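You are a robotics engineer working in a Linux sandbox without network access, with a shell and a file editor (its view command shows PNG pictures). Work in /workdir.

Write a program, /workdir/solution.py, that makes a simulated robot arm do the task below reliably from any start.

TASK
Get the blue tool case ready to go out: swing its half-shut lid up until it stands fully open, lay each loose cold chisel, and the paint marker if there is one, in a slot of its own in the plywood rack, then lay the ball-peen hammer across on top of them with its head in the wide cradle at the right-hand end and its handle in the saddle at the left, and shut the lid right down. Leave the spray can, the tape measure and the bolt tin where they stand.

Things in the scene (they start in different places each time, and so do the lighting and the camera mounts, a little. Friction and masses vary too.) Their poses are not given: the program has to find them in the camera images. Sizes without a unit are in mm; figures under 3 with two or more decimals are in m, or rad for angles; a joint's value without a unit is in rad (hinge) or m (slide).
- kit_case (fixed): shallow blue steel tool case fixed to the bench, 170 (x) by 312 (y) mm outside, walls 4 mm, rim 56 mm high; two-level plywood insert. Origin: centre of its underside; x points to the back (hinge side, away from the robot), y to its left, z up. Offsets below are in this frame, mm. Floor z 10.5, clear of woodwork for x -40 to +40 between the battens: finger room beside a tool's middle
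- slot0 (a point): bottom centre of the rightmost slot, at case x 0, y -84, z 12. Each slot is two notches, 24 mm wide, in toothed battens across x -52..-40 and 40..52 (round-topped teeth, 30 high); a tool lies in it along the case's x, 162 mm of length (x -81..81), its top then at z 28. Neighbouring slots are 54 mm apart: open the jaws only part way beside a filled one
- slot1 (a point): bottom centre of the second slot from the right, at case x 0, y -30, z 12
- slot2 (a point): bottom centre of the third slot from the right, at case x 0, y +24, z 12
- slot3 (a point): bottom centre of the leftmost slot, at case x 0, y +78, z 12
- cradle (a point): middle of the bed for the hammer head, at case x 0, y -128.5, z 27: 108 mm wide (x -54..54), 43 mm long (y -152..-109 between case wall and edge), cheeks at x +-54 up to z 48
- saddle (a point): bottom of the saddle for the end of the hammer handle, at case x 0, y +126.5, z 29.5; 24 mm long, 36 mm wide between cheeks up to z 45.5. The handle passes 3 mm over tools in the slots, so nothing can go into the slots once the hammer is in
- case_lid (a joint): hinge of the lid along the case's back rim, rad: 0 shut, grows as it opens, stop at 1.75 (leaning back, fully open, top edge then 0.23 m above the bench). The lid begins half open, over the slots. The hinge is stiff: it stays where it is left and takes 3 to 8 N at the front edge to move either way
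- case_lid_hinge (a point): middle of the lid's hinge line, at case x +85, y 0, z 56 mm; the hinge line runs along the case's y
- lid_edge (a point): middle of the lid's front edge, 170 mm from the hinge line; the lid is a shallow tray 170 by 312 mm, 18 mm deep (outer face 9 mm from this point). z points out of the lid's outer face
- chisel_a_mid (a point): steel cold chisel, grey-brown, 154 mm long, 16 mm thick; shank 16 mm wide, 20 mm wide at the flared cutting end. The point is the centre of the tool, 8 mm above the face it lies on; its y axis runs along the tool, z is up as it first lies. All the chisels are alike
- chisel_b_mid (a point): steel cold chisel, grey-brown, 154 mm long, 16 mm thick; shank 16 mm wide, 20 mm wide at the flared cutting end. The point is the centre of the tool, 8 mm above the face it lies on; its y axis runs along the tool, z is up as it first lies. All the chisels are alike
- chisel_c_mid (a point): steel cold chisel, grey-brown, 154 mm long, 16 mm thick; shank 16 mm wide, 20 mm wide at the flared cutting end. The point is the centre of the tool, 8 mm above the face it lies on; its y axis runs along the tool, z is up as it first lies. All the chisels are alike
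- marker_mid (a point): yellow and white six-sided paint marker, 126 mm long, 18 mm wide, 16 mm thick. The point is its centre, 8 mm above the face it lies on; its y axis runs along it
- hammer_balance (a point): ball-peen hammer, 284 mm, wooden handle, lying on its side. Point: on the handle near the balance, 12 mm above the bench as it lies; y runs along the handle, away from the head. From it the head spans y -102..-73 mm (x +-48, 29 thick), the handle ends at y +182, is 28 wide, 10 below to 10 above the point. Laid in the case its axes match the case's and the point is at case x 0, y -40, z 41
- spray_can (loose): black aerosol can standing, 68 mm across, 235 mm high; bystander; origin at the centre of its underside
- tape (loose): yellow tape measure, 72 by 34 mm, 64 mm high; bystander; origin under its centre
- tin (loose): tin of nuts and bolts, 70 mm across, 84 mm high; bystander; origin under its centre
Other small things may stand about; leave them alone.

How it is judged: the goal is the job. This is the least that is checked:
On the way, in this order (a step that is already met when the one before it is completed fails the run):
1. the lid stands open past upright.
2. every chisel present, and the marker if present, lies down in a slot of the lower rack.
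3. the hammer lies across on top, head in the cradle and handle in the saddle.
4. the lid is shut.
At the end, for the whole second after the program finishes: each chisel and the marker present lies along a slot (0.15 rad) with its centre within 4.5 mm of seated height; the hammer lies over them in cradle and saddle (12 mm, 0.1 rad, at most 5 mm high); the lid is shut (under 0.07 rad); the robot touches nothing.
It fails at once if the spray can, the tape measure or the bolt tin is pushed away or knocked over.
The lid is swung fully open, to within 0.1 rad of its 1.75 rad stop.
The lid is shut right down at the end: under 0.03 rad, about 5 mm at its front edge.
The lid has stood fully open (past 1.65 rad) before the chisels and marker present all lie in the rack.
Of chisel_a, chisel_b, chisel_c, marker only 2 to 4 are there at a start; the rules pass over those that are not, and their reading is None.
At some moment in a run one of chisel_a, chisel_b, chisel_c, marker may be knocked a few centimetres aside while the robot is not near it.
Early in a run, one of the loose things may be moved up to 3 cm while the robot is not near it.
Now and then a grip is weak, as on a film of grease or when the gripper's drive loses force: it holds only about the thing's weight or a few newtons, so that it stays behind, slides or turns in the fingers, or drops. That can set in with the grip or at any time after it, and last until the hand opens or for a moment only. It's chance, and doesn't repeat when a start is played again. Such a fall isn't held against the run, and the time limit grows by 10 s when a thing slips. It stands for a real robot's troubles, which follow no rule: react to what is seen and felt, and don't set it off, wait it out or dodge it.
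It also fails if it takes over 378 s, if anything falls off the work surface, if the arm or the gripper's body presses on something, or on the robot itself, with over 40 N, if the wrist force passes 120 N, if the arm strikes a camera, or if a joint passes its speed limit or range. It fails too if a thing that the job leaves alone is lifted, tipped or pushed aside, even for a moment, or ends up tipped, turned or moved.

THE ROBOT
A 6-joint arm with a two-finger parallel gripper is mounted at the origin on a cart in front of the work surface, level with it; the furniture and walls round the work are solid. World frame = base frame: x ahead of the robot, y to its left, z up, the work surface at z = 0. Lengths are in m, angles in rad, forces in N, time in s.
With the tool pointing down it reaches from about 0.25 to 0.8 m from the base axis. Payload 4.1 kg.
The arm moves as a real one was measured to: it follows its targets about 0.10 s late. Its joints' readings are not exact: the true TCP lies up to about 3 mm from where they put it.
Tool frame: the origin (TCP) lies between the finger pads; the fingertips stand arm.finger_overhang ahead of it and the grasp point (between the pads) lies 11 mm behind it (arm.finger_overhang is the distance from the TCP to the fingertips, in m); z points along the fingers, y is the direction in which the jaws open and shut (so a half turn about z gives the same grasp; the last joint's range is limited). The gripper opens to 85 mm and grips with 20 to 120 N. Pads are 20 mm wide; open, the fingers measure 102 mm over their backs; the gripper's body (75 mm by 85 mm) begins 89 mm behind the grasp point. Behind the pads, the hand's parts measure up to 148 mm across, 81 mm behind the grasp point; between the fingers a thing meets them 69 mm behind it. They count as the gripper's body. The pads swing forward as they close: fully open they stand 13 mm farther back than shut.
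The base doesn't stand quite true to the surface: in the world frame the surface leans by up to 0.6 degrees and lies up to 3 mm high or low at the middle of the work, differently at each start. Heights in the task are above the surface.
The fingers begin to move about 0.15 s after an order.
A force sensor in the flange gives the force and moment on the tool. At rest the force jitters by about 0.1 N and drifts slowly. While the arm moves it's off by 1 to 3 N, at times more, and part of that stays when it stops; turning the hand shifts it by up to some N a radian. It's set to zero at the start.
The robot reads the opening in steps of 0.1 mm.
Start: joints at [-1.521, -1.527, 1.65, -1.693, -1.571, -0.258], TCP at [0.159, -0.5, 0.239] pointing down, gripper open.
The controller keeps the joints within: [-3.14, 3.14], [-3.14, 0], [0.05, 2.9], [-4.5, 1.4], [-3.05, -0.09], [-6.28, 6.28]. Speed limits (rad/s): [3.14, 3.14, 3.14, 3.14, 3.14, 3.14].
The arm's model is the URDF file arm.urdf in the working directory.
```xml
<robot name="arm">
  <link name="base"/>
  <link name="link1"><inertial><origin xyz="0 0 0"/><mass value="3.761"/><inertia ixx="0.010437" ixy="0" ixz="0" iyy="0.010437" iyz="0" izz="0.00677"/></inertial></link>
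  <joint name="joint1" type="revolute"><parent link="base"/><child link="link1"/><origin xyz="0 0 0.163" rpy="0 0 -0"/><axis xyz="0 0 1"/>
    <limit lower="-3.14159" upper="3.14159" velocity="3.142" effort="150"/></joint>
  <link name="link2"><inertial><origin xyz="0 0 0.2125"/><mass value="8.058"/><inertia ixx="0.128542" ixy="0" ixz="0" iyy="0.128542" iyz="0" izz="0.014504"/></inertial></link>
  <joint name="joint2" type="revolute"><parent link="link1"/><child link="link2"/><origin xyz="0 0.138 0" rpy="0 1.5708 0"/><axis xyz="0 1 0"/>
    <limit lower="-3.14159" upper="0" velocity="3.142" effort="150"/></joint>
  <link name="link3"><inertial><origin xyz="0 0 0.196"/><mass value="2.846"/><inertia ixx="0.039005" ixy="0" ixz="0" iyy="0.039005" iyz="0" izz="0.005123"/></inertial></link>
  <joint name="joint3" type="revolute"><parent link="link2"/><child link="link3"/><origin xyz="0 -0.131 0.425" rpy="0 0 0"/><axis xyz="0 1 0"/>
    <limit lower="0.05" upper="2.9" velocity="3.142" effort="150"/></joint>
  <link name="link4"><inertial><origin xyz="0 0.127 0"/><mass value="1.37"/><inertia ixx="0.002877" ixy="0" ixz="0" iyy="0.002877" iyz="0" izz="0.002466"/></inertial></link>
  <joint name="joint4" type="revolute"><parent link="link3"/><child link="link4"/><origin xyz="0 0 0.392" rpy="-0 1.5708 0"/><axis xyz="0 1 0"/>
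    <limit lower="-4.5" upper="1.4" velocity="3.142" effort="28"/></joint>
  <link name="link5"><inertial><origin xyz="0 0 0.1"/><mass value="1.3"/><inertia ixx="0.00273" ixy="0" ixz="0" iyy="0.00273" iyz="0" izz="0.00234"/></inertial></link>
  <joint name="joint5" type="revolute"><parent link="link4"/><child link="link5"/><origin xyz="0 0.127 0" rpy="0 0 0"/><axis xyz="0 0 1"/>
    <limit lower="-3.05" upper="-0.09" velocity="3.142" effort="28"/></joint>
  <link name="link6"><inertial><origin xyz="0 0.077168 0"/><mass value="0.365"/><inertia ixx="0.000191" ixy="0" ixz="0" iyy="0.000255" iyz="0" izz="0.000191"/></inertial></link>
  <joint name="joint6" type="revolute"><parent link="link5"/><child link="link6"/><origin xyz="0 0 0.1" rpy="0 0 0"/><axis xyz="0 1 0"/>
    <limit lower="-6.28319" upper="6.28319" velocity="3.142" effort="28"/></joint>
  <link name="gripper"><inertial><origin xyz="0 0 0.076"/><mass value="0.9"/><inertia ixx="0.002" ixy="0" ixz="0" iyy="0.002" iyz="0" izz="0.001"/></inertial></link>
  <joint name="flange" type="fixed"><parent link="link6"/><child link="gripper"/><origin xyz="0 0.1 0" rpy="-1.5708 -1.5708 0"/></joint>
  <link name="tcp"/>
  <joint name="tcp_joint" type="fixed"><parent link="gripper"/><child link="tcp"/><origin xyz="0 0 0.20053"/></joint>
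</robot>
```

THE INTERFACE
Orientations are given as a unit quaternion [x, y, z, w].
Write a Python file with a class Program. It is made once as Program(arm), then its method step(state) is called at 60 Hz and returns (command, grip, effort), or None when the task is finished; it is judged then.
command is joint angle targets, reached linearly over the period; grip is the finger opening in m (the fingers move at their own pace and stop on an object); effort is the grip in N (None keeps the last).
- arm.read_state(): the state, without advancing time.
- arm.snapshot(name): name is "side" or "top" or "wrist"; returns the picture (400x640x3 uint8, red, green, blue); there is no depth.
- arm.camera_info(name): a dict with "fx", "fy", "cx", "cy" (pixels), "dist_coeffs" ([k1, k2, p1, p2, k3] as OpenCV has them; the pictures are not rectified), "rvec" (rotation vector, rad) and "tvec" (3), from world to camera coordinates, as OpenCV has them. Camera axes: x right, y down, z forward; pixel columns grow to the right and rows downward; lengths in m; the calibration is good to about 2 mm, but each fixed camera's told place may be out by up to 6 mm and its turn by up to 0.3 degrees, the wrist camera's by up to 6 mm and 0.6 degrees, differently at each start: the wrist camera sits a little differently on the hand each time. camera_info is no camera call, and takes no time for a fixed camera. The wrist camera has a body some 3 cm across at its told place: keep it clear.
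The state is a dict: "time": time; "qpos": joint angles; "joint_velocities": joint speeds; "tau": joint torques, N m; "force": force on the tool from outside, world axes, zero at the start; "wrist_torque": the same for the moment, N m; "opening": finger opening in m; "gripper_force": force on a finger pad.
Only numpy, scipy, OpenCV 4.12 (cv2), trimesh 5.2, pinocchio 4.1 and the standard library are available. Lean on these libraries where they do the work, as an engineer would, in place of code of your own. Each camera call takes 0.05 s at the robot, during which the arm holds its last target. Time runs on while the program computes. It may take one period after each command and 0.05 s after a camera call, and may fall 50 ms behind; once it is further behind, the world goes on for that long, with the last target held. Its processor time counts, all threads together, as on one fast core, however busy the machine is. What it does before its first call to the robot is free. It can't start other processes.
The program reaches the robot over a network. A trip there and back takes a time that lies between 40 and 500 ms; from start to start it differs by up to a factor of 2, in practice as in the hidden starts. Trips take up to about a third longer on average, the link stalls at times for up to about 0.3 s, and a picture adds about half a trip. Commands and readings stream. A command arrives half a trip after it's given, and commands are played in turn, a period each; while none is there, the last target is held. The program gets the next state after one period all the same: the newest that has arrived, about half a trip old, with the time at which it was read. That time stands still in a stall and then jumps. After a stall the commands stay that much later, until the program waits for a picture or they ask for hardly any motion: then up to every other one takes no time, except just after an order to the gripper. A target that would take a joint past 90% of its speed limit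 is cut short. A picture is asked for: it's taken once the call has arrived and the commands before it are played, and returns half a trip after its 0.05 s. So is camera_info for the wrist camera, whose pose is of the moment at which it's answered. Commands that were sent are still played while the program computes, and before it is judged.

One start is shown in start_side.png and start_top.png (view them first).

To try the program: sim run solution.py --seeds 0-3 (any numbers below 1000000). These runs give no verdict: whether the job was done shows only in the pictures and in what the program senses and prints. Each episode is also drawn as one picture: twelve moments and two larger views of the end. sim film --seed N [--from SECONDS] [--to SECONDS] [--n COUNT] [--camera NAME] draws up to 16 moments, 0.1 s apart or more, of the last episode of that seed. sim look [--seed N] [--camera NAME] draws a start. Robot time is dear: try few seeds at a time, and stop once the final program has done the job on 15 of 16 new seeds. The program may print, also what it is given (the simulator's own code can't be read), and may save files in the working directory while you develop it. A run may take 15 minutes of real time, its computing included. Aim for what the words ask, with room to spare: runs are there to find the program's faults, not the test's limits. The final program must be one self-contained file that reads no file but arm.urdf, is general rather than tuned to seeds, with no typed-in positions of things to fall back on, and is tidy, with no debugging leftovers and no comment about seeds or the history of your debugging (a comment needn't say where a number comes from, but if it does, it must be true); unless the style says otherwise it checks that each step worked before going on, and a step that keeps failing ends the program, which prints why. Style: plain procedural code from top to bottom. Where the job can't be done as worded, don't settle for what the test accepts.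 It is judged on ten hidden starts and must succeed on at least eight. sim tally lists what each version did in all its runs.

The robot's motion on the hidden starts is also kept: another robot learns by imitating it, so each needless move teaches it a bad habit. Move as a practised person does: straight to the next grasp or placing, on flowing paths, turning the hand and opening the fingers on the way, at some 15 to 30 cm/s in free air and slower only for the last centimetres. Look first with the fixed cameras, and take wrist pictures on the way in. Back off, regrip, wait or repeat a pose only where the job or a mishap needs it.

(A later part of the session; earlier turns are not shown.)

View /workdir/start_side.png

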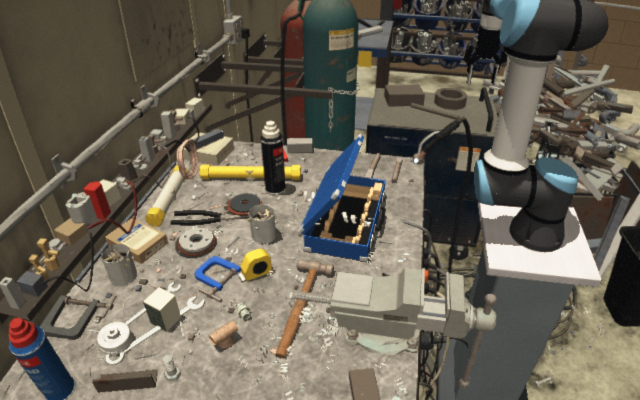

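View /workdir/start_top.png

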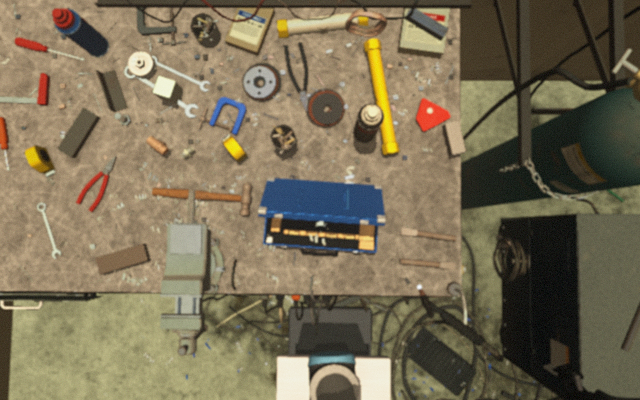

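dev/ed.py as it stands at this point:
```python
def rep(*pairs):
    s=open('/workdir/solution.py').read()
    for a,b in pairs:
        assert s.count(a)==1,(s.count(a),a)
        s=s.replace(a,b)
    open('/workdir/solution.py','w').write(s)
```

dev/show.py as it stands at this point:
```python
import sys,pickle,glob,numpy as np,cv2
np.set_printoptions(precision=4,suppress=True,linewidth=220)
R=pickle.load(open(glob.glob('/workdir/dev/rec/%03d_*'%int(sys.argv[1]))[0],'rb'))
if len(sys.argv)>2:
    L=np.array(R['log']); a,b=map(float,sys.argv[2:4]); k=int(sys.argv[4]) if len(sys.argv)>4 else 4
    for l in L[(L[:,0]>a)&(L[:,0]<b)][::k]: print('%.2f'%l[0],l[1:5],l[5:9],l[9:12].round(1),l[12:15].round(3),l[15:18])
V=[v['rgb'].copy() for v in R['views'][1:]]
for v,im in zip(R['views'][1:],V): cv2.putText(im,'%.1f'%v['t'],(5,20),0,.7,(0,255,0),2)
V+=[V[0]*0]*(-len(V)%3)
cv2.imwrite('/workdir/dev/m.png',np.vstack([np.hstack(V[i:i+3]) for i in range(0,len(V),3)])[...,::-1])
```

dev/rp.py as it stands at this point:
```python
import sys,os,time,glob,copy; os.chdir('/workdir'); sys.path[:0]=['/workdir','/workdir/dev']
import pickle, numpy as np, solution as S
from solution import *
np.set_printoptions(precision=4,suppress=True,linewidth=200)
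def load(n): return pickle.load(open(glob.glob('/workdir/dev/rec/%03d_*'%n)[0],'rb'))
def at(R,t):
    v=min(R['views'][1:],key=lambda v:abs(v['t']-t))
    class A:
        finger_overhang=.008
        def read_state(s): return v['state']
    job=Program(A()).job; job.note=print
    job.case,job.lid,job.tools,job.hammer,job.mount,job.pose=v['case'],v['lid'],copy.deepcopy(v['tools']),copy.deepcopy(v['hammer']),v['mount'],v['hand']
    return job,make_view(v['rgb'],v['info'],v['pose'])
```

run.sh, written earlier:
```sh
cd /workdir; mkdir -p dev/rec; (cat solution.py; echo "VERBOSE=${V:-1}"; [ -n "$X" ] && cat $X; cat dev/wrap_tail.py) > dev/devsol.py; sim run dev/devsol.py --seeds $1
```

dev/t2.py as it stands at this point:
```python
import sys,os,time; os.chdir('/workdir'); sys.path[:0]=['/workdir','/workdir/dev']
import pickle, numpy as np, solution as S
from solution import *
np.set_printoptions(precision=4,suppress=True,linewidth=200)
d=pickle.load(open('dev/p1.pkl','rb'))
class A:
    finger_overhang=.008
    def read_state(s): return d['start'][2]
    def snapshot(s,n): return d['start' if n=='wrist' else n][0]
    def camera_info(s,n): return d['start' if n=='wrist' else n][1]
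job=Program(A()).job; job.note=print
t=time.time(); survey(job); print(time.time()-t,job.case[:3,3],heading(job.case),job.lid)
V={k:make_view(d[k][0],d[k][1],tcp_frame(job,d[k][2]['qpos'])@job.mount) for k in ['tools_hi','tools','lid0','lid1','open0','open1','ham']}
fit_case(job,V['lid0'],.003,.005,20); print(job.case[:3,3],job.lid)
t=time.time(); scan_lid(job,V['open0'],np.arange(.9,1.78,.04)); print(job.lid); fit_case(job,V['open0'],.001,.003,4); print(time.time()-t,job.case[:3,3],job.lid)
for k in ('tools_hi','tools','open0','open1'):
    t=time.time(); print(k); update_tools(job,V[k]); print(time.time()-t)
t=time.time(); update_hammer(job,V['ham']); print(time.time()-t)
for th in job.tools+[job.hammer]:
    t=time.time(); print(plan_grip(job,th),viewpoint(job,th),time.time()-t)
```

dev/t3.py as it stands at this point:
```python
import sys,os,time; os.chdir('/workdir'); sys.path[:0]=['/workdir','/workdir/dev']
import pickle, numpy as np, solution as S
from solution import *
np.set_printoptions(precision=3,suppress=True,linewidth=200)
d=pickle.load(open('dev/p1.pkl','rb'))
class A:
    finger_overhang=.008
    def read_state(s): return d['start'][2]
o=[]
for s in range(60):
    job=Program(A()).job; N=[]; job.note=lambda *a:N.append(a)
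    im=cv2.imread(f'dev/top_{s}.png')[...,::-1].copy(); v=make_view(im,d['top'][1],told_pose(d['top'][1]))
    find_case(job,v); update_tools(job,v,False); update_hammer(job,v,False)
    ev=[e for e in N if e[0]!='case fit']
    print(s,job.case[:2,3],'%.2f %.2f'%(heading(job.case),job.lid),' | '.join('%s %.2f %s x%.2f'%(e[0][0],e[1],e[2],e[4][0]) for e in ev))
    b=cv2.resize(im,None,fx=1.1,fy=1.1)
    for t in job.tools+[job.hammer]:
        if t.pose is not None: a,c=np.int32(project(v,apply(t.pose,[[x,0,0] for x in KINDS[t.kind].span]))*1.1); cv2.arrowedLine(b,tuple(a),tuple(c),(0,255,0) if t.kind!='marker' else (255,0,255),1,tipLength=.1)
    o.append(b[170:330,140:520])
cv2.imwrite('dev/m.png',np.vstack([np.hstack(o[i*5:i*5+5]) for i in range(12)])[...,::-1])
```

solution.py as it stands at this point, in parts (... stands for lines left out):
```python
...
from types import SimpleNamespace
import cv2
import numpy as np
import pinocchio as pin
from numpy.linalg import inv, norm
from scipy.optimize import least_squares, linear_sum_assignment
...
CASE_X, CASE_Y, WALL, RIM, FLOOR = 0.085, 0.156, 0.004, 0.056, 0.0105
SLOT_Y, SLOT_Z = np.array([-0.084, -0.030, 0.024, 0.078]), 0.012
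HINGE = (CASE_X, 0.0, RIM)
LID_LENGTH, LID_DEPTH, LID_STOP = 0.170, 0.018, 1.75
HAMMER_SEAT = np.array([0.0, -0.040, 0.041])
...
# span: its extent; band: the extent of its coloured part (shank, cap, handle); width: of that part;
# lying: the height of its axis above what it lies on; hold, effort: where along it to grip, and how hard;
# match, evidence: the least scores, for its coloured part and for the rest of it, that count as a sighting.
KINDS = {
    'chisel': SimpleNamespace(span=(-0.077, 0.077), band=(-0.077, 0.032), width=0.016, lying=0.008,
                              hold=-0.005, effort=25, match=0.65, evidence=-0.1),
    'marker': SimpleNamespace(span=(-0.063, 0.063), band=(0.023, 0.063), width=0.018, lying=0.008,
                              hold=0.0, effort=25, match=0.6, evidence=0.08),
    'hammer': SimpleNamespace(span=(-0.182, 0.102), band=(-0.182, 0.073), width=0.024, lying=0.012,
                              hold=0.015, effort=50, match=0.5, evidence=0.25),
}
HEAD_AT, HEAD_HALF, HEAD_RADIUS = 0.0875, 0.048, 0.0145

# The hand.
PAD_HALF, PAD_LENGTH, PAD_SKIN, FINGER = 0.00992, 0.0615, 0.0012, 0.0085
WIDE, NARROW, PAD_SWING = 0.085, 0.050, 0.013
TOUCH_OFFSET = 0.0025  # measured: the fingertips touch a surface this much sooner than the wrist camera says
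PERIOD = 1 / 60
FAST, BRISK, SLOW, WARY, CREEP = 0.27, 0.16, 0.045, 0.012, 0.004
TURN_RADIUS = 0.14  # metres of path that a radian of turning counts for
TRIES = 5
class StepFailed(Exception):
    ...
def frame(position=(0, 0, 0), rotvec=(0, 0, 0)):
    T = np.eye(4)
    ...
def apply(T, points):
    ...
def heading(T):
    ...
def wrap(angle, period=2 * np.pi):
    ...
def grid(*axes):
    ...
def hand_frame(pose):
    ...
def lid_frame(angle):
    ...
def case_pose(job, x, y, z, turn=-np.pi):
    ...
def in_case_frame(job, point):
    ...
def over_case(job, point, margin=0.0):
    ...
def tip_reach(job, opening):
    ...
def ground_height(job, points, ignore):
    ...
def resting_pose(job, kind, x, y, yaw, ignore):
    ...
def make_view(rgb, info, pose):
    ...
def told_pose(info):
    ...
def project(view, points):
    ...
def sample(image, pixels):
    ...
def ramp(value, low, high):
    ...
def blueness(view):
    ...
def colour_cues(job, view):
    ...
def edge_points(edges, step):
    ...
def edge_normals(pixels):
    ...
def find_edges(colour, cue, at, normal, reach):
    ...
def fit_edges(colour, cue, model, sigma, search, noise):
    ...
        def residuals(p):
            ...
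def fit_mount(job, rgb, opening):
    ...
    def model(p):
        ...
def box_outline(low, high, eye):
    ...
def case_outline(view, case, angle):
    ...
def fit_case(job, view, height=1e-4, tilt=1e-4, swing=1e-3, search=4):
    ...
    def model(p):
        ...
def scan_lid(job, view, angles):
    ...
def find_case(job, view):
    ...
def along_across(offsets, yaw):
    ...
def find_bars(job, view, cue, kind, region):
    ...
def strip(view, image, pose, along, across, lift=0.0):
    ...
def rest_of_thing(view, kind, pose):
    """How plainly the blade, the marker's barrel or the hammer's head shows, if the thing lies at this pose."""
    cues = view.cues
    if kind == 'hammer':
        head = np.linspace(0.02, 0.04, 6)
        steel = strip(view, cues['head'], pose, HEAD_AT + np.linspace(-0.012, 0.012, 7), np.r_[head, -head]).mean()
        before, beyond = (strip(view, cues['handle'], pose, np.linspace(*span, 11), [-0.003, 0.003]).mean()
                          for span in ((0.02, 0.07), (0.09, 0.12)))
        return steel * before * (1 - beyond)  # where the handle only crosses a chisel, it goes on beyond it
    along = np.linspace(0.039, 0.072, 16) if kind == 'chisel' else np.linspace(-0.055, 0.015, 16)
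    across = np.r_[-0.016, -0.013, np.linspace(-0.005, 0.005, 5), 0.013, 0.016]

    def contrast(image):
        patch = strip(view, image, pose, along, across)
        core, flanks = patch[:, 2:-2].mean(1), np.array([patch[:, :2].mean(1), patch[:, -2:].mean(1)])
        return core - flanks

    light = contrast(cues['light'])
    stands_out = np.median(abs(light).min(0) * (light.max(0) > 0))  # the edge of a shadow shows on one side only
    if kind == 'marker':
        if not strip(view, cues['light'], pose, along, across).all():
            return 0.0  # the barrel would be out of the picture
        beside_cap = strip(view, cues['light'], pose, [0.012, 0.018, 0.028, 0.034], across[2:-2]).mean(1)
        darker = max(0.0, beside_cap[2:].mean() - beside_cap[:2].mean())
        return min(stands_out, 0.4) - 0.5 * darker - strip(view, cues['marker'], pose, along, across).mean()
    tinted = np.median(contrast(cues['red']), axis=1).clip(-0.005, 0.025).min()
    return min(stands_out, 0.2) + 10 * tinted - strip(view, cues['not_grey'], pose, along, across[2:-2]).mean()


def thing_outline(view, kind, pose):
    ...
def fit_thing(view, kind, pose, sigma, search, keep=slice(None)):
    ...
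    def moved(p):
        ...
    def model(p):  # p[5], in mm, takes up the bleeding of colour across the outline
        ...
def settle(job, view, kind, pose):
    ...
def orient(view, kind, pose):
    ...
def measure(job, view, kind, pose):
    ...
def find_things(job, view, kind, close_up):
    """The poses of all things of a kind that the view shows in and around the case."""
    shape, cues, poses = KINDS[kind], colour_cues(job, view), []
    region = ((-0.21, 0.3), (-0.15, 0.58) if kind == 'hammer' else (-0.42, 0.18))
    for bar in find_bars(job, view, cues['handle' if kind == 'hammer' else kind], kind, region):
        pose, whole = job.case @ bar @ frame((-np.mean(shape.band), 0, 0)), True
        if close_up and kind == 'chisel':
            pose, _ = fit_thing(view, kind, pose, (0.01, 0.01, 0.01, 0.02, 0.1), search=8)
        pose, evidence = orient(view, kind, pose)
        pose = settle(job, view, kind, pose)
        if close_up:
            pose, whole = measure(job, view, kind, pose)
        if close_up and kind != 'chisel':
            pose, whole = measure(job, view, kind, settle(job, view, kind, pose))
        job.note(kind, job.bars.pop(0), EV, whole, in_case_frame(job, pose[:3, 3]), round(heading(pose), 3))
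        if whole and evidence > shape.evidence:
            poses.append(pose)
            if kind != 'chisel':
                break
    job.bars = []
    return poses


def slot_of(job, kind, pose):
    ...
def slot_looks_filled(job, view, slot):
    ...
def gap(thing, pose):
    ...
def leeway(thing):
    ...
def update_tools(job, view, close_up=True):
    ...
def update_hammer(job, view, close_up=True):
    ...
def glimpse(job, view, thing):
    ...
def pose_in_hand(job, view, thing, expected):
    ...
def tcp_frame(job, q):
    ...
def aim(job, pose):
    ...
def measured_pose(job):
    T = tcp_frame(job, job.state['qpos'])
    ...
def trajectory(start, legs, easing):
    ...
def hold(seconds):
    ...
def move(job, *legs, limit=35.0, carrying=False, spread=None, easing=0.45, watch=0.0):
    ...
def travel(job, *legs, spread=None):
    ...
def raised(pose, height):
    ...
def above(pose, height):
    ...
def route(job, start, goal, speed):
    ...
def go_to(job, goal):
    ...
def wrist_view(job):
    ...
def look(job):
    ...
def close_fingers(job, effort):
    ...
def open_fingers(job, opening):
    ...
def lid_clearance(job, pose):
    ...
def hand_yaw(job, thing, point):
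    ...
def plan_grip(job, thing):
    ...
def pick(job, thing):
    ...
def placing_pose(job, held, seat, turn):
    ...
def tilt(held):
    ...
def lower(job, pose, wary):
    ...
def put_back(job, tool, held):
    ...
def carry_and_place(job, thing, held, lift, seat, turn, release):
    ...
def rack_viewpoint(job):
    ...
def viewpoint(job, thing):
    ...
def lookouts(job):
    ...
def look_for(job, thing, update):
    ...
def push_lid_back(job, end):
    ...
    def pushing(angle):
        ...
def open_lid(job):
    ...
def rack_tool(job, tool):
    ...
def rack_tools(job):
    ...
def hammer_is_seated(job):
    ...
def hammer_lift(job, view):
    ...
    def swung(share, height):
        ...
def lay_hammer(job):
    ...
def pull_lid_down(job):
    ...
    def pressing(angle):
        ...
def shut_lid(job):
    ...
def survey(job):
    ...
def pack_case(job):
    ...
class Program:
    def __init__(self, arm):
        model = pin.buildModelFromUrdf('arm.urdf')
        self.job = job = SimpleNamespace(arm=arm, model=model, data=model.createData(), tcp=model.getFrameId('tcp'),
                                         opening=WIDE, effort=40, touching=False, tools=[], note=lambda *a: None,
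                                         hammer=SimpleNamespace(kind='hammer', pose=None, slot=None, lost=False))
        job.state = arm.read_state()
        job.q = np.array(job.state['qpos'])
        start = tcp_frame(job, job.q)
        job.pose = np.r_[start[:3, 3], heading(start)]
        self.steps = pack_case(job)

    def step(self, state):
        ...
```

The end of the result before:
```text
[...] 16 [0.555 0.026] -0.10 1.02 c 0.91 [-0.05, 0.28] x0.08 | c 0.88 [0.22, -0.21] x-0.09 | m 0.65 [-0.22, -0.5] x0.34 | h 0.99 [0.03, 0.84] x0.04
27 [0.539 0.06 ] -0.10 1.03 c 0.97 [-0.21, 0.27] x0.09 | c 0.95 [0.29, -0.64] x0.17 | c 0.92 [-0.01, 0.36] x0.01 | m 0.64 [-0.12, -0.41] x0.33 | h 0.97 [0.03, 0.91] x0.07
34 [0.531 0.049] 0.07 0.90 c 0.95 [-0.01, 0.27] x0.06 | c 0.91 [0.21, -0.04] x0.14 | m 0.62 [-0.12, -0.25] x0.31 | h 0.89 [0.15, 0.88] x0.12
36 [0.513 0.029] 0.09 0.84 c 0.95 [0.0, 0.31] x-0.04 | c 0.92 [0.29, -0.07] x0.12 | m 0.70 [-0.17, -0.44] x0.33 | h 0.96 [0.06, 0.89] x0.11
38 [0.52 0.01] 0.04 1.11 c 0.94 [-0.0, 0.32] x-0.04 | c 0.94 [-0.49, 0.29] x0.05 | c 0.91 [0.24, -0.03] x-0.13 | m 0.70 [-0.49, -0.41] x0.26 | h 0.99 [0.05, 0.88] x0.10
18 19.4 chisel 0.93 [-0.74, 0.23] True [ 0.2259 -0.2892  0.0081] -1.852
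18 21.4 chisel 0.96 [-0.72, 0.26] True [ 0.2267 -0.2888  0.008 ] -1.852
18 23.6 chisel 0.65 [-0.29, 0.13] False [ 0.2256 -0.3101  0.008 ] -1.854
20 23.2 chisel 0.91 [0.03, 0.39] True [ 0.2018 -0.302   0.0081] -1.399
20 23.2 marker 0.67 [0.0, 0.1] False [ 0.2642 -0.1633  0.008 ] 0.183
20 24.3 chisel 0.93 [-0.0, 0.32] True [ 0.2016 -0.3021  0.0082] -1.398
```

```bash
cd /workdir/dev; python - <<'E'
from ed import rep
rep(("match=0.6, evidence=0.08","match=0.6, evidence=0.18"))
E
cat > d3.py <<'E'
_P0=Program; _pg=plan_grip; _cp=carry_and_place
_ST={'trig':None,'until':0,'w':0}
def plan_grip(job,thing):
    k=KINDS[thing.kind]; h=k.hold
    if not hasattr(thing,'_d'): k.hold=h+(-0.018 if thing.kind!='hammer' else -0.012)
    r=_pg(job,thing); k.hold=h
    return r
def carry_and_place(job,thing,*a,**k):
    if not hasattr(thing,'_d'): _ST['trig']=thing.kind
    thing._d=1
    r=yield from _cp(job,thing,*a,**k); _ST['trig']=None
    return r
class Program(_P0):
    def step(s,st):
        r=_P0.step(s,st); j=s.job
        if _ST['trig'] and r and j.pose[2]>0.085:
            _ST['w']=st['opening']+(0.0016 if _ST['trig']!='hammer' else 0.0022); _ST['trig']=None; _ST['until']=25; print('%.1f LOOSEN'%st['time'],_ST['w'])
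        if _ST['until']>0 and r:
            _ST['until']-=1; r=(r[0],_ST['w'],r[2])
        return r
E
cd ..; X=dev/d3.py bash dev/run.sh 12-13 | grep -v " 0.0 \|case fit"
```

```text
seed 12: ran (52.65 s, 1.23 s of it while the program computed)
  peaks (forces smoothed over 0.04 s; joint_speed as a share of its limit): {'wrist_N': 44.16, 'joint_speed': 0.54}
  printed:
    8.0 lid 1.7379808973373359 [ 0.518   0.0363 -0.0018] [-0.0081 -0.0104 -0.0678]
    10.5 chisel 0.95 [-0.46, 0.4] True [ 0.1697 -0.302   0.0081] -1.363
    10.5 marker 0.95 [0.0, 0.4] True [ 0.0795 -0.3053  0.008 ] -1.475
    11.8 pick marker [ 0.5748 -0.2557  0.0141 -1.4755] 0.05 None False
    13.1 LOOSEN 0.01106
    13.3 place marker [ 0.551  -0.2371  0.095  -1.58  ] dropped False
    The marker was dropped on the way; looking for it again.
    14.5 chisel 0.95 [-0.18, 0.35] True [ 0.1695 -0.302   0.0081] -1.363
    14.5 marker 0.94 [0.0, 0.4] True [ 0.0797 -0.3054  0.008 ] -1.484
    15.8 pick marker [ 0.5767 -0.2737  0.0142 -1.4844] 0.05 None False
    19.2 in hand marker [ 0. -0.] 0.9999999999999999 1.0 [-0.0003 -0.      0.0001] [-0.     -0.0075 -0.0001]
    20.6 place marker [ 0.5151  0.0073  0.0238 -3.2099] None False
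    24.1 chisel 0.95 [-0.75, 0.22] True [ 0.2267 -0.2892  0.0081] -1.852
    25.4 chisel 0.94 [-0.74, 0.25] True [ 0.2267 -0.2895  0.0081] -1.853
    26.8 pick chisel [ 0.7304 -0.2451  0.0158 -1.8531] 0.05 None False
    28.0 LOOSEN 0.01535
    30.8 in hand chisel [ 0. -0.] 0.9865819215774535 1.0 [-0.0006 -0.0001  0.0001] [-0.      0.0153  0.0001]
    32.2 place chisel [ 0.5421  0.0598  0.0234 -3.2112] None False
    34.3 chisel 0.92 [0.45, -0.82] True [0.0013 0.0241 0.0208] 3.075
    34.3 marker 1.0 [0.4, 0.0] True [ 0.0009 -0.0303  0.0201] 3.074
    37.0 hammer 1.0 [0.02, 0.84] True [0.0799 0.3202 0.0119] -1.601
    37.0 hammer seat [ 0.0799  0.3602 -0.0291] 0.03758259175721079 -0.0010133760479824013
    38.3 pick hammer [ 0.6193  0.3478  0.0095 -1.6007] 0.05 None False
    39.0 hidden 0.0824687055179051
    39.9 LOOSEN 0.02332
    42.2 in hand hammer [ 0. -0.] 0.6850348114967345 1.0 [-0.0001 -0.001  -0.0016] [-0.      0.017  -0.0012]
    43.5 place hammer [ 0.5151 -0.0059  0.0428 -1.6355] None False
    45.5 hammer 0.92 [0.0, 0.82] True [ 0.0005 -0.0411  0.0379] -1.635
    45.5 hammer seat [ 0.0005 -0.0011 -0.0031] 0.0018983582930935938 -0.012479399227823084
    50.2 shut blocked -0.00019293623766461487
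    Packed 2 tools and the hammer, and shut the lid.
    dev/rec/022_3765.pkl
seed 13: ran (46.86 s, 0.92 s of it while the program computed)
  peaks (forces smoothed over 0.04 s; joint_speed as a share of its limit): {'wrist_N': 32.48, 'joint_speed': 0.52}
  printed:
    8.1 lid 1.7396354422250615 [ 0.5337 -0.0049 -0.0021] [-0.0015  0.0024  0.057 ]
    10.3 chisel 0.94 [0.03, 0.34] True [ 0.1076 -0.2653  0.0082] -1.459
    10.3 marker 0.94 [0.0, 0.32] True [-0.1278 -0.2604  0.008 ] -1.578
    11.7 pick marker [ 0.4211 -0.2542  0.0114 -1.5777] 0.05 None False
    13.0 LOOSEN 0.01612
    15.0 in hand marker [ 0. -0.] 0.9999999999999999 1.0 [-0.0008 -0.0002 -0.0001] [ 0.      0.0029 -0.0001]
    16.4 place marker [ 0.5523 -0.0331  0.0235 -3.0868] None False
    19.6 chisel 0.91 [0.04, 0.15] True [ 0.1092 -0.2678  0.008 ] -1.462
    19.6 chisel 0.67 [-0.22, 0.02] False [ 0.2516 -0.0806  0.008 ] 0.265
    21.0 pick chisel [ 0.6546 -0.2425  0.0112 -1.4616] 0.05 None False
    22.4 LOOSEN 0.015460000000000002
    24.8 in hand chisel [ 0.002 -0.1  ] 0.9151917538642882 1.0 [0.0016 0.0004 0.0024] [-0.     -0.0899  0.    ]
    26.1 place chisel [ 0.5567  0.0221  0.0235 -3.0873] None False
    28.2 chisel 0.82 [0.34, -1.01] True [0.0025 0.0246 0.0198] -3.088
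    28.2 marker 0.96 [0.4, 0.0] True [ 0.0001 -0.0302  0.0197] -3.09
    31.1 hammer 0.94 [0.12, 0.88] True [0.1151 0.3596 0.0118] -1.385
    31.1 hammer seat [ 0.1151  0.3996 -0.0292] 0.1283821421381215 -0.0010627343091111725
    32.4 pick hammer [ 0.6288  0.3581  0.01   -1.3853] 0.05 None False
    33.0 hidden 0.10161343642643518
    33.9 LOOSEN 0.02332
    36.5 in hand hammer [ 0. -0.] 0.6363013386726378 0.9833333333333333 [ 0.0001 -0.0008 -0.001 ] [ 0.      0.0051 -0.0008]
    37.8 place hammer [ 0.5363 -0.0467  0.0417 -1.5117] None False
    39.9 hammer 0.93 [0.07, 0.78] True [ 0.0006 -0.0407  0.0389] -1.511
    39.9 hammer seat [ 0.0006 -0.0007 -0.0021] 0.002534877549444481 -0.002311875014155558
    44.4 shut blocked -0.0002451978663949861
    Packed 2 tools and the hammer, and shut the lid.
    dev/rec/021_3767.pkl
seed 12 drawn, picture: /workdir/pics/film_26_12.png
seed 13 drawn, picture: /workdir/pics/film_26_13.png
2 run
```

```bash
cd /workdir/dev; python - <<'E'
from ed import rep
rep(("""        if whole and evidence > shape.evidence:
""","""        x, y, _ = in_case_frame(job, pose[:3, 3])
        behind_lid = x > CASE_X + 0.03 and abs(y) < CASE_Y + 0.02
        if whole and evidence > shape.evidence and not behind_lid:
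"""))
E
sed -i "s/(0.0016 if _ST\['trig'\]!='hammer' else 0.0022)/dict(chisel=0.0021,marker=0.0031,hammer=0.0034)[_ST['trig']]/" d3.py; cd ..; X=dev/d3.py bash dev/run.sh 13 | grep -v " 0.0 \|case fit"; cd dev; python show.py 23 22 24 8 | cut -c1-160
```

```text
seed 13: ran (67.52 s, 1.72 s of it while the program computed)
  peaks (forces smoothed over 0.04 s; joint_speed as a share of its limit): {'wrist_N': 50.65, 'joint_speed': 0.52}
  printed:
    8.1 lid 1.7399509968240958 [ 0.5337 -0.0049 -0.0021] [-0.0015  0.0022  0.057 ]
    10.3 chisel 0.94 [0.03, 0.34] True [ 0.1076 -0.2653  0.0082] -1.46
    10.3 marker 0.94 [0.0, 0.33] True [-0.1279 -0.2604  0.008 ] -1.578
    11.7 pick marker [ 0.4211 -0.2542  0.0113 -1.5776] 0.05 None False
    13.0 LOOSEN 0.01762
    14.2 place marker [ 0.5448 -0.0482  0.0944 -2.9862] dropped False
    The marker was dropped on the way; looking for it again.
    15.6 chisel 0.96 [-1.05, 0.0] True [ 0.1116 -0.2673  0.0081] -1.464
    18.0 chisel 0.94 [0.02, 0.16] True [ 0.1086 -0.2674  0.008 ] -1.462
    18.0 marker 0.93 [0.01, 0.37] True [-0.1002 -0.2193  0.008 ] -1.949
    19.8 chisel 0.95 [0.01, 0.36] True [ 0.1082 -0.2665  0.0082] -1.462
    19.8 marker 0.99 [0.0, 0.34] True [-0.1007 -0.2177  0.008 ] -1.95
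    21.1 pick marker [ 0.4455 -0.2272  0.0116 -1.9505] 0.05 None False
    24.2 in hand marker [ 0. -0.] 0.9999999999999999 1.0 [-0.0003 -0.      0.0001] [ 0.     -0.0137 -0.0001]
    25.6 place marker [ 0.5347 -0.0339  0.0237 -3.0851] None False
    28.9 chisel 0.93 [0.06, 0.15] True [ 0.109  -0.2682  0.0081] -1.462
    28.9 chisel 0.69 [-0.1, 0.19] False [ 0.2429 -0.0849  0.008 ] 0.273
    30.2 pick chisel [ 0.6547 -0.2426  0.0115 -1.4617] 0.05 None False
    31.5 LOOSEN 0.015960000000000002
    33.8 in hand chisel [0.002 0.4  ] 0.8440862021446228 1.0 [ 0.0004  0.0005 -0.01  ] [-0.      0.3943 -0.0001]
    38.1 place chisel [ 0.6547 -0.2426  0.0135 -1.4617] tilted True
    The chisel was tilted on the way; looking for it again.
    40.1 chisel 0.92 [0.05, 0.15] True [ 0.1087 -0.2711  0.008 ] -1.467
    40.1 chisel 0.68 [-0.19, 0.04] False [ 0.2455 -0.0869  0.008 ] 0.24
    41.5 pick chisel [ 0.6572 -0.2635  0.0115 -1.4669] 0.05 None False
    45.1 in hand chisel [ 0. -0.] 0.9642646312713622 1.0 [-0.      0.0001  0.    ] [0.     0.0009 0.    ]
    46.5 place chisel [ 0.5374  0.0205  0.0238 -3.0858] None False
    48.6 chisel 0.82 [0.44, -1.03] True [0.0014 0.024  0.0193] -3.082
    48.6 marker 0.95 [0.4, 0.0] True [ 0.0001 -0.0303  0.0198] -3.092
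    51.5 hammer 0.94 [0.13, 0.87] True [0.1153 0.3597 0.0119] -1.385
    51.5 hammer seat [ 0.1153  0.3997 -0.0291] 0.12894362839370466 -0.001102814291762545
    52.8 pick hammer [ 0.629   0.3583  0.01   -1.3847] 0.05 None False
    53.4 hidden 0.10483980178833006
    54.3 LOOSEN 0.02452
    56.9 in hand hammer [ 0. -0.] 0.6292148232460021 0.9833333333333333 [ 0.0005 -0.0008 -0.0008] [ 0.     -0.0005 -0.0007]
    58.2 place hammer [ 0.5362 -0.0465  0.0413 -1.5115] None False
    60.2 hammer 0.94 [0.07, 0.76] True [ 0.0006 -0.0405  0.0388] -1.512
    60.2 hammer seat [ 0.0006 -0.0005 -0.0022] 0.001790897427695004 -0.002817611680822519
    65.0 shut blocked -0.00022340710762469573
    Packed 2 tools and the hammer, and shut the lid.
    dev/rec/023_3829.pkl
seed 13 drawn, picture: /workdir/pics/film_27_13.png
1 run
22.02 [ 0.4455 -0.2272  0.014  -1.9505] [ 0.4456 -0.2273  0.0117 -1.9505] [1.5 2.  3.1] [ 0.081 -0.002 -0.02 ] [ 0.      0.0144 26.7307]
22.12 [ 0.4455 -0.2272  0.0285 -1.9505] [ 0.4456 -0.2273  0.0117 -1.9505] [1.4 1.8 3.3] [ 0.068 -0.017 -0.027] [ 0.      0.0144 26.7312]
22.28 [ 0.4457 -0.2268  0.0587 -1.9527] [ 0.4454 -0.2271  0.0122 -1.9505] [1.4 1.9 0.1] [ 0.028 -0.013 -0.015] [ 0.      0.0144 26.5252]
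22.42 [ 0.4493 -0.219   0.084  -1.9987] [ 0.4452 -0.227   0.0191 -1.9505] [ 1.1  1.8 -1.4] [-0.002 -0.008 -0.011] [ 0.      0.0144 26.5223]
22.54 [ 0.4593 -0.1975  0.0909 -2.1252] [ 0.4453 -0.227   0.0394 -1.9507] [ 1.5  2.  -1.9] [-0.024 -0.002 -0.019] [ 0.      0.0144 26.5232]
22.65 [ 0.4715 -0.1714  0.0916 -2.2786] [ 0.4463 -0.2259  0.0642 -1.96  ] [ 1.1 -0.1 -0.4] [-0.106  0.046 -0.027] [ 0.      0.0144 26.5259]
22.80 [ 0.4837 -0.1452  0.0923 -2.4323] [ 0.4527 -0.2128  0.0867 -2.0394] [0.8 1.4 0.6] [-0.114  0.044 -0.02 ] [ 0.      0.0144 26.5269]
22.93 [ 0.4959 -0.1191  0.093  -2.586 ] [ 0.4627 -0.1909  0.091  -2.1663] [ 1.8  1.5 -0.8] [-0.021  0.002 -0.004] [ 0.      0.0144 26.5252]
23.07 [ 0.5081 -0.093   0.0936 -2.7397] [ 0.4755 -0.1632  0.0919 -2.3273] [ 2.3  3.1 -1.4] [ 0.003 -0.008  0.007] [ 0.      0.0144 26.5246]
23.07 [ 0.5203 -0.0668  0.0943 -2.8933] [ 0.4755 -0.1632  0.0919 -2.3273] [ 2.3  3.1 -1.4] [ 0.003 -0.008  0.007] [ 0.      0.0144 26.5246]
23.30 [ 0.5309 -0.0442  0.0948 -3.0263] [ 0.4961 -0.1189  0.093  -2.5857] [ 3.1  4.4 -0.7] [ 0.349 -0.187 -0.006] [ 0.      0.0144 26.526 ]
23.48 [ 0.5352 -0.0348  0.0951 -3.0816] [ 0.5041 -0.1016  0.0933 -2.6913] [ 3.   0.8 -1.3] [-0.097  0.038  0.027] [ 0.      0.0144 26.525 ]
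23.61 [ 0.5355 -0.0342  0.0951 -3.0854] [ 0.5159 -0.0766  0.094  -2.8372] [ 2.4  2.  -0.4] [ 0.011 -0.009  0.019] [ 0.      0.0144 26.526 ]
```

```bash
cd /workdir/dev; cat > ev4.py <<'E'
from rp import *
o=[]
def crop(view,pose,txt):
    al=np.arange(-0.135,0.09,0.0005); ac=np.arange(-0.025,0.025,0.0005)
    im=np.uint8(strip(view,view.rgb,pose,al,ac)).transpose(1,0,2).copy()
    cv2.putText(im,txt,(3,12),0,.45,(0,255,0),1); o.append(im)
for n in range(9,24):
    R=load(n)
    for v in R['views'][1:]:
        job,view=at(R,v['t']) if v['case'] is not None else (None,None)
        if job is None: continue
        N=[]; job.note=lambda *a:N.append(a)
        P=find_things(job,view,'chisel',True)
        for p in P:
            a=min(N,key=lambda a:norm(a[4]-in_case_frame(job,p[:3,3])))
            if abs(a[2][0]-a[2][1])<0.22 and norm(p[:2,3]-v['hand'][:2])<0.05: crop(view,p,'%d:%.1f %s'%(n,v['t'],a[2]))
d=pickle.load(open('dev/p1.pkl','rb'))
class A:
    finger_overhang=.008
    def read_state(s): return d['start'][2]
for s in range(60):
    job=Program(A()).job; N=[]; job.note=lambda *a:N.append(a)
    im=cv2.imread(f'dev/top_{s}.png')[...,::-1].copy(); v=make_view(im,d['top'][1],told_pose(d['top'][1]))
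    find_case(job,v); N.clear(); P=find_things(job,v,'chisel',False)
    for p,a in zip(P,N):
        if abs(a[2][0]-a[2][1])<0.14: crop(v,p,'top %d %s'%(s,a[2]))
o+=[o[0]*0]*(-len(o)%3)
cv2.imwrite('dev/m.png',np.vstack([np.hstack(o[i:i+3]) for i in range(0,len(o),3)])[...,::-1])
E
python ev4.py
```

View /workdir/dev/m.png

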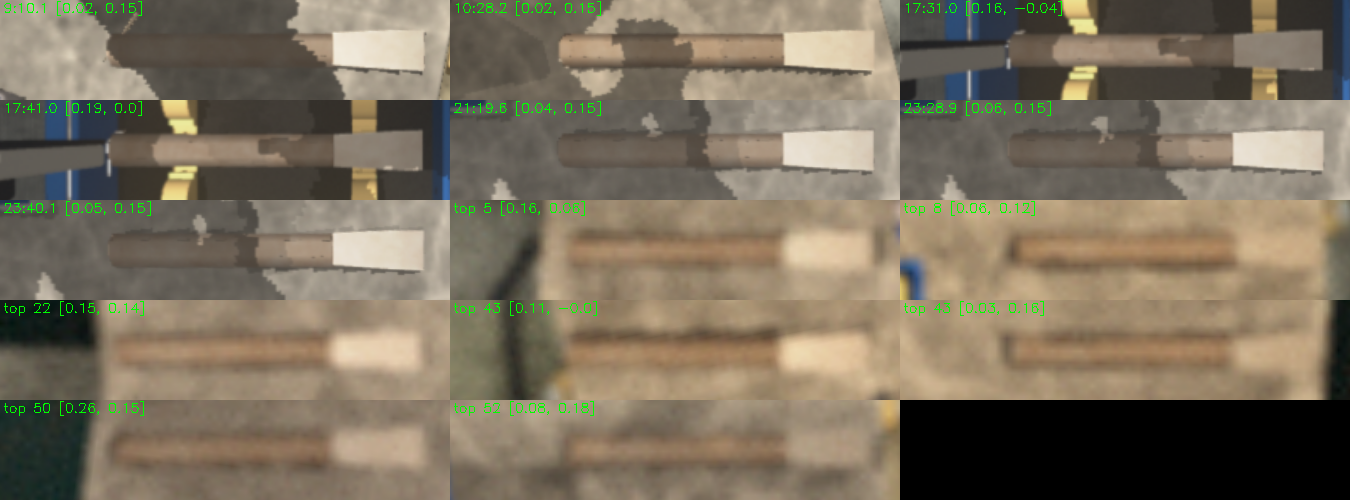

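```bash
cd /workdir/dev; cat > ev5.py <<'E'
from rp import *
out={}
for n in range(9,24):
    R=load(n)
    for v in R['views'][1:]:
        if v['case'] is None: continue
        job,view=at(R,v['t']); N=[]; job.note=lambda *a:N.append(a)
        find_things(job,view,'chisel',True)
        for i,a in enumerate(N):
            if a[3]: out[n,round(v['t'],1),i]=a[2]
pickle.dump(out,open(sys.argv[1],'wb'))
E
python ev5.py /tmp/a.pkl; python - <<'E'
from ed import rep
rep(("min(stands_out, 0.2) + 10","min(stands_out, 0.3) + 10"))
E
python ev5.py /tmp/b.pkl; python - <<'E'
import pickle,numpy as np
a,b=[pickle.load(open(f'/tmp/{x}.pkl','rb')) for x in 'ab']
for k in a:
    if k in b and (np.argmax(a[k])!=np.argmax(b[k]) or abs(b[k][0]-b[k][1])<0.15): print(k,a[k],b[k])
print(len(a),len(b))
E
python t3.py > t3b.txt; grep -o "c 0.[0-9]* \[[^]]*\]" t3b.txt | tr -d '[],' | awk '{m=($3>$4)?$3:$4; d=$3-$4; if(d<0)d=-d; print d,m}' | sort -n | head -5
```

```text
(9, 4.1, 0) [-0.04, 0.0] [-0.04, 0.0]
(11, 4.5, 0) [-0.03, 0.0] [-0.03, 0.0]
(11, 7.7, 0) [0.03, 0.17] [0.03, 0.17]
(13, 7.5, 0) [-0.13, 0.0] [-0.13, 0.0]
(13, 14.9, 0) [0.04, -0.02] [0.04, -0.02]
(13, 37.7, 0) [-0.73, -0.66] [-0.7, -0.66]
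(15, 27.4, 1) [-0.1, 0.03] [-0.05, 0.03]
(16, 7.5, 0) [-0.14, 0.0] [-0.14, 0.0]
(19, 4.1, 0) [-0.05, 0.03] [-0.05, 0.03]
(20, 30.2, 0) [-0.1, 0.07] [0.0, 0.07]
(20, 36.8, 0) [-0.03, 0.07] [0.07, 0.07]
190 190
0.01 0.25
0.06 0.12
0.1 0.18
0.11 0.11
0.11 0.17
```

```bash
cd /workdir/dev; python - <<'E'
from ed import rep
rep(("min(stands_out, 0.3) + 10","min(stands_out, 0.2) + 10"))
E
cp ../solution.py sol_notes.py; cat > strip.py <<'E'
import re
s=open('/workdir/dev/sol_notes.py').read()
s=''.join(l for l in s.splitlines(True) if not re.match(r'\s*(job\.note\(|job\.bars =|global EV)',l))
s=s.replace(" note=lambda *a: None,","")
open('/workdir/solution.py','w').write(s)
E
python strip.py; cd ..; awk 'length>120{print FILENAME": "FNR": "$0}' solution.py; python -m pyflakes solution.py; grep -n "note\|bars\b\|EV" solution.py; python - <<'E'
import ast,re
s=open('solution.py').read(); t=ast.parse(s)
for n in t.body:
    names=[n.name] if isinstance(n,(ast.FunctionDef,ast.ClassDef)) else [x.id for tg in getattr(n,'targets',[]) for x in ast.walk(tg) if isinstance(x,ast.Name)]
    for k in names:
        if len(re.findall(r'\b'+k+r'\b',s))<2: print('unused',k)
    if isinstance(n,ast.FunctionDef):
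        st={x.id for x in ast.walk(n) if isinstance(x,ast.Name) and isinstance(x.ctx,ast.Store)}|{a.arg for a in n.args.args}
        ld={x.id for x in ast.walk(n) if isinstance(x,ast.Name) and isinstance(x.ctx,ast.Load)}
        if st-ld-{'_'}: print(n.name,st-ld-{'_'})
E
```

```text
solution.py: 620:         q = q + np.linalg.solve(pin.computeFrameJacobian(job.model, job.data, q, job.tcp, pin.LOCAL_WORLD_ALIGNED), error)
solution.py: 753:     beyond = np.maximum((-LID_LENGTH, -CASE_Y, 0) - local, local - (0, CASE_Y, 1.0 if over_case(job, pose) else LID_DEPTH))
352:def find_bars(job, view, cue, kind, region):
372:    scores, bars, flat = np.array(scores), [], points[..., :2]
385:        bars.append(frame((*centre, points[0, 0, 2]), (0, 0, yaw)))
386:    return bars
503:    for bar in find_bars(job, view, cues['handle' if kind == 'hammer' else kind], kind, region):
unused Program
```

```bash
cd /workdir/dev; cp sol_notes.py ../solution.py; python - <<'E'
from ed import rep
rep(("""        q = q + np.linalg.solve(pin.computeFrameJacobian(job.model, job.data, q, job.tcp, pin.LOCAL_WORLD_ALIGNED), error)
""","""        jacobian = pin.computeFrameJacobian(job.model, job.data, q, job.tcp, pin.LOCAL_WORLD_ALIGNED)
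        q = q + np.linalg.solve(jacobian, error)
"""),
("""    beyond = np.maximum((-LID_LENGTH, -CASE_Y, 0) - local, local - (0, CASE_Y, 1.0 if over_case(job, pose) else LID_DEPTH))
    return beyond.max(1).min()
""","""    depth = 1.0 if over_case(job, pose) else LID_DEPTH  # from over the case, no part may reach through the lid
    return np.maximum((-LID_LENGTH, -CASE_Y, 0) - local, local - (0, CASE_Y, depth)).max(1).min()
"""))
E
cp ../solution.py sol_notes.py; python strip.py; cd ..; sim run solution.py --seeds 100-103
```

```text
seed 100: ran (70.26 s, 1.73 s of it while the program computed)
  peaks (forces smoothed over 0.04 s; joint_speed as a share of its limit): {'wrist_N': 61.81, 'joint_speed': 0.51}
  printed:
    The chisel was dropped on the way; looking for it again.
    The chisel was blocked on the way; looking for it again.
    The chisel was blocked on the way; looking for it again.
    The chisel was blocked on the way; looking for it again.
    The chisel was dropped on the way; looking for it again.
    Giving up: the chisel will not go into the rack.
seed 101: ran (62.86 s, 1.35 s of it while the program computed)
  peaks (forces smoothed over 0.04 s; joint_speed as a share of its limit): {'wrist_N': 26.47, 'joint_speed': 0.55}
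  printed:
    Packed 4 tools and the hammer, and shut the lid.
seed 102: ran (59.23 s, 1.39 s of it while the program computed)
  peaks (forces smoothed over 0.04 s; joint_speed as a share of its limit): {'wrist_N': 32.52, 'joint_speed': 0.48}
  printed:
    Packed 3 tools and the hammer, and shut the lid.
seed 103: ran (56.89 s, 1.08 s of it while the program computed)
  peaks (forces smoothed over 0.04 s; joint_speed as a share of its limit): {'wrist_N': 26.83, 'joint_speed': 0.51}
  printed:
    Packed 3 tools and the hammer, and shut the lid.
seed 100 drawn, picture: /workdir/pics/film_31_100.png
seed 101 drawn, picture: /workdir/pics/film_31_101.png
seed 102 drawn, picture: /workdir/pics/film_31_102.png
seed 103 drawn, picture: /workdir/pics/film_31_103.png
4 run
```

View /workdir/pics/film_31_100.png

```bash
cd /workdir; sim film --seed 100 --from 10 --to 70 --n 16 --camera wrist; sim film --seed 100 --from 10 --to 70 --n 16 --camera side
```

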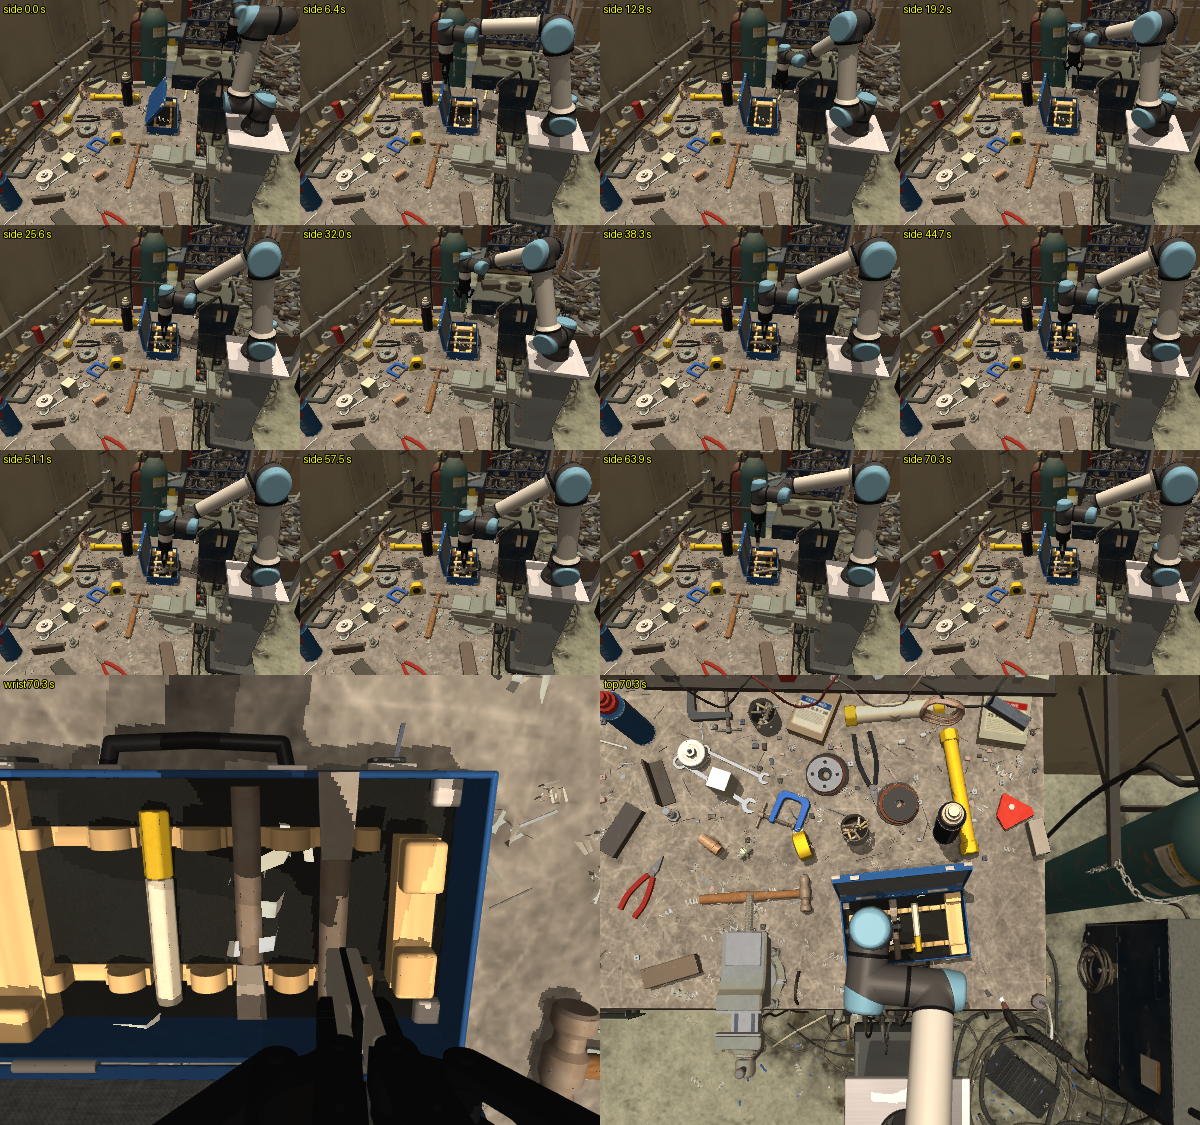

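```text
picture: /workdir/pics/part_0_100.png
picture: /workdir/pics/part_1_100.png
```

View /workdir/pics/part_0_100.png

```bash
cd /workdir; sim film --seed 100 --from 30 --to 52.5 --n 16 --camera wrist
```

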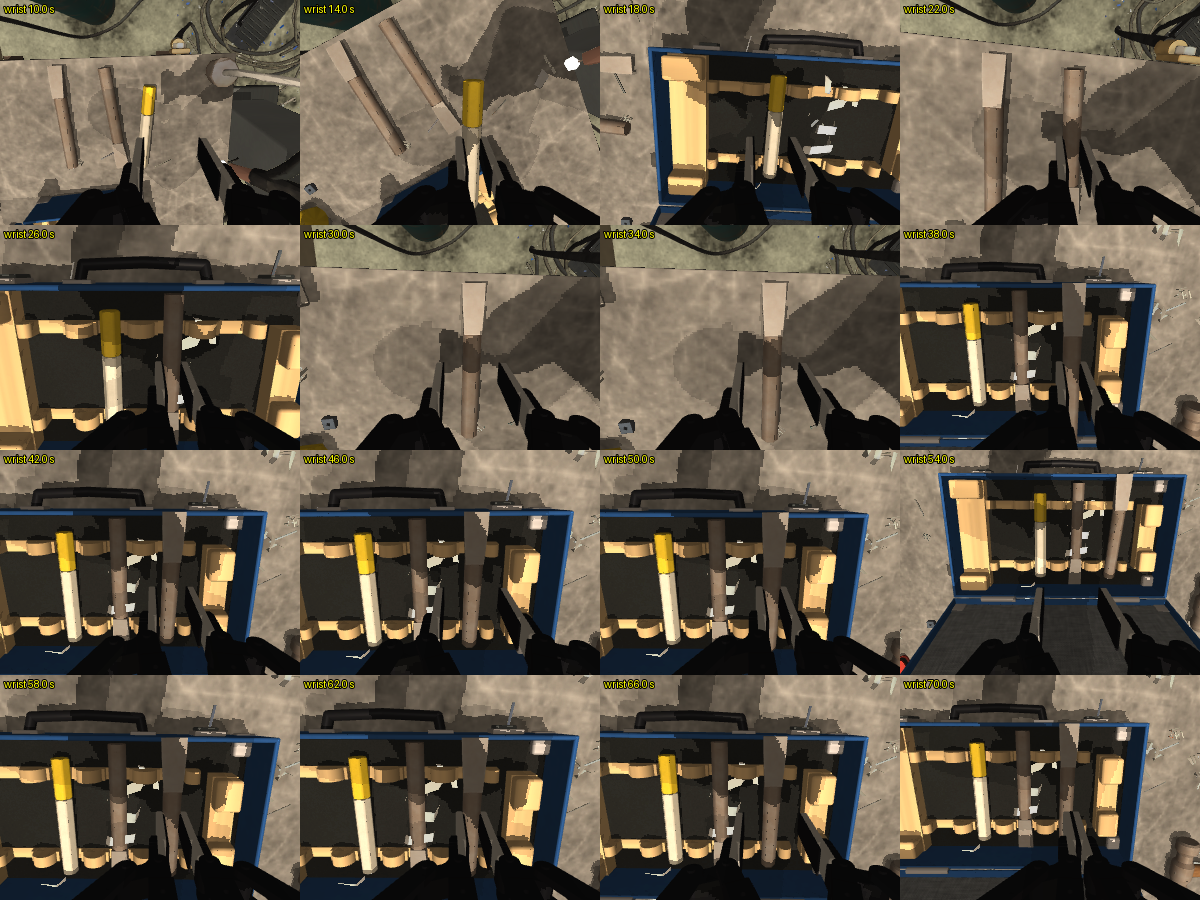

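```text
picture: /workdir/pics/part_2_100.png
```

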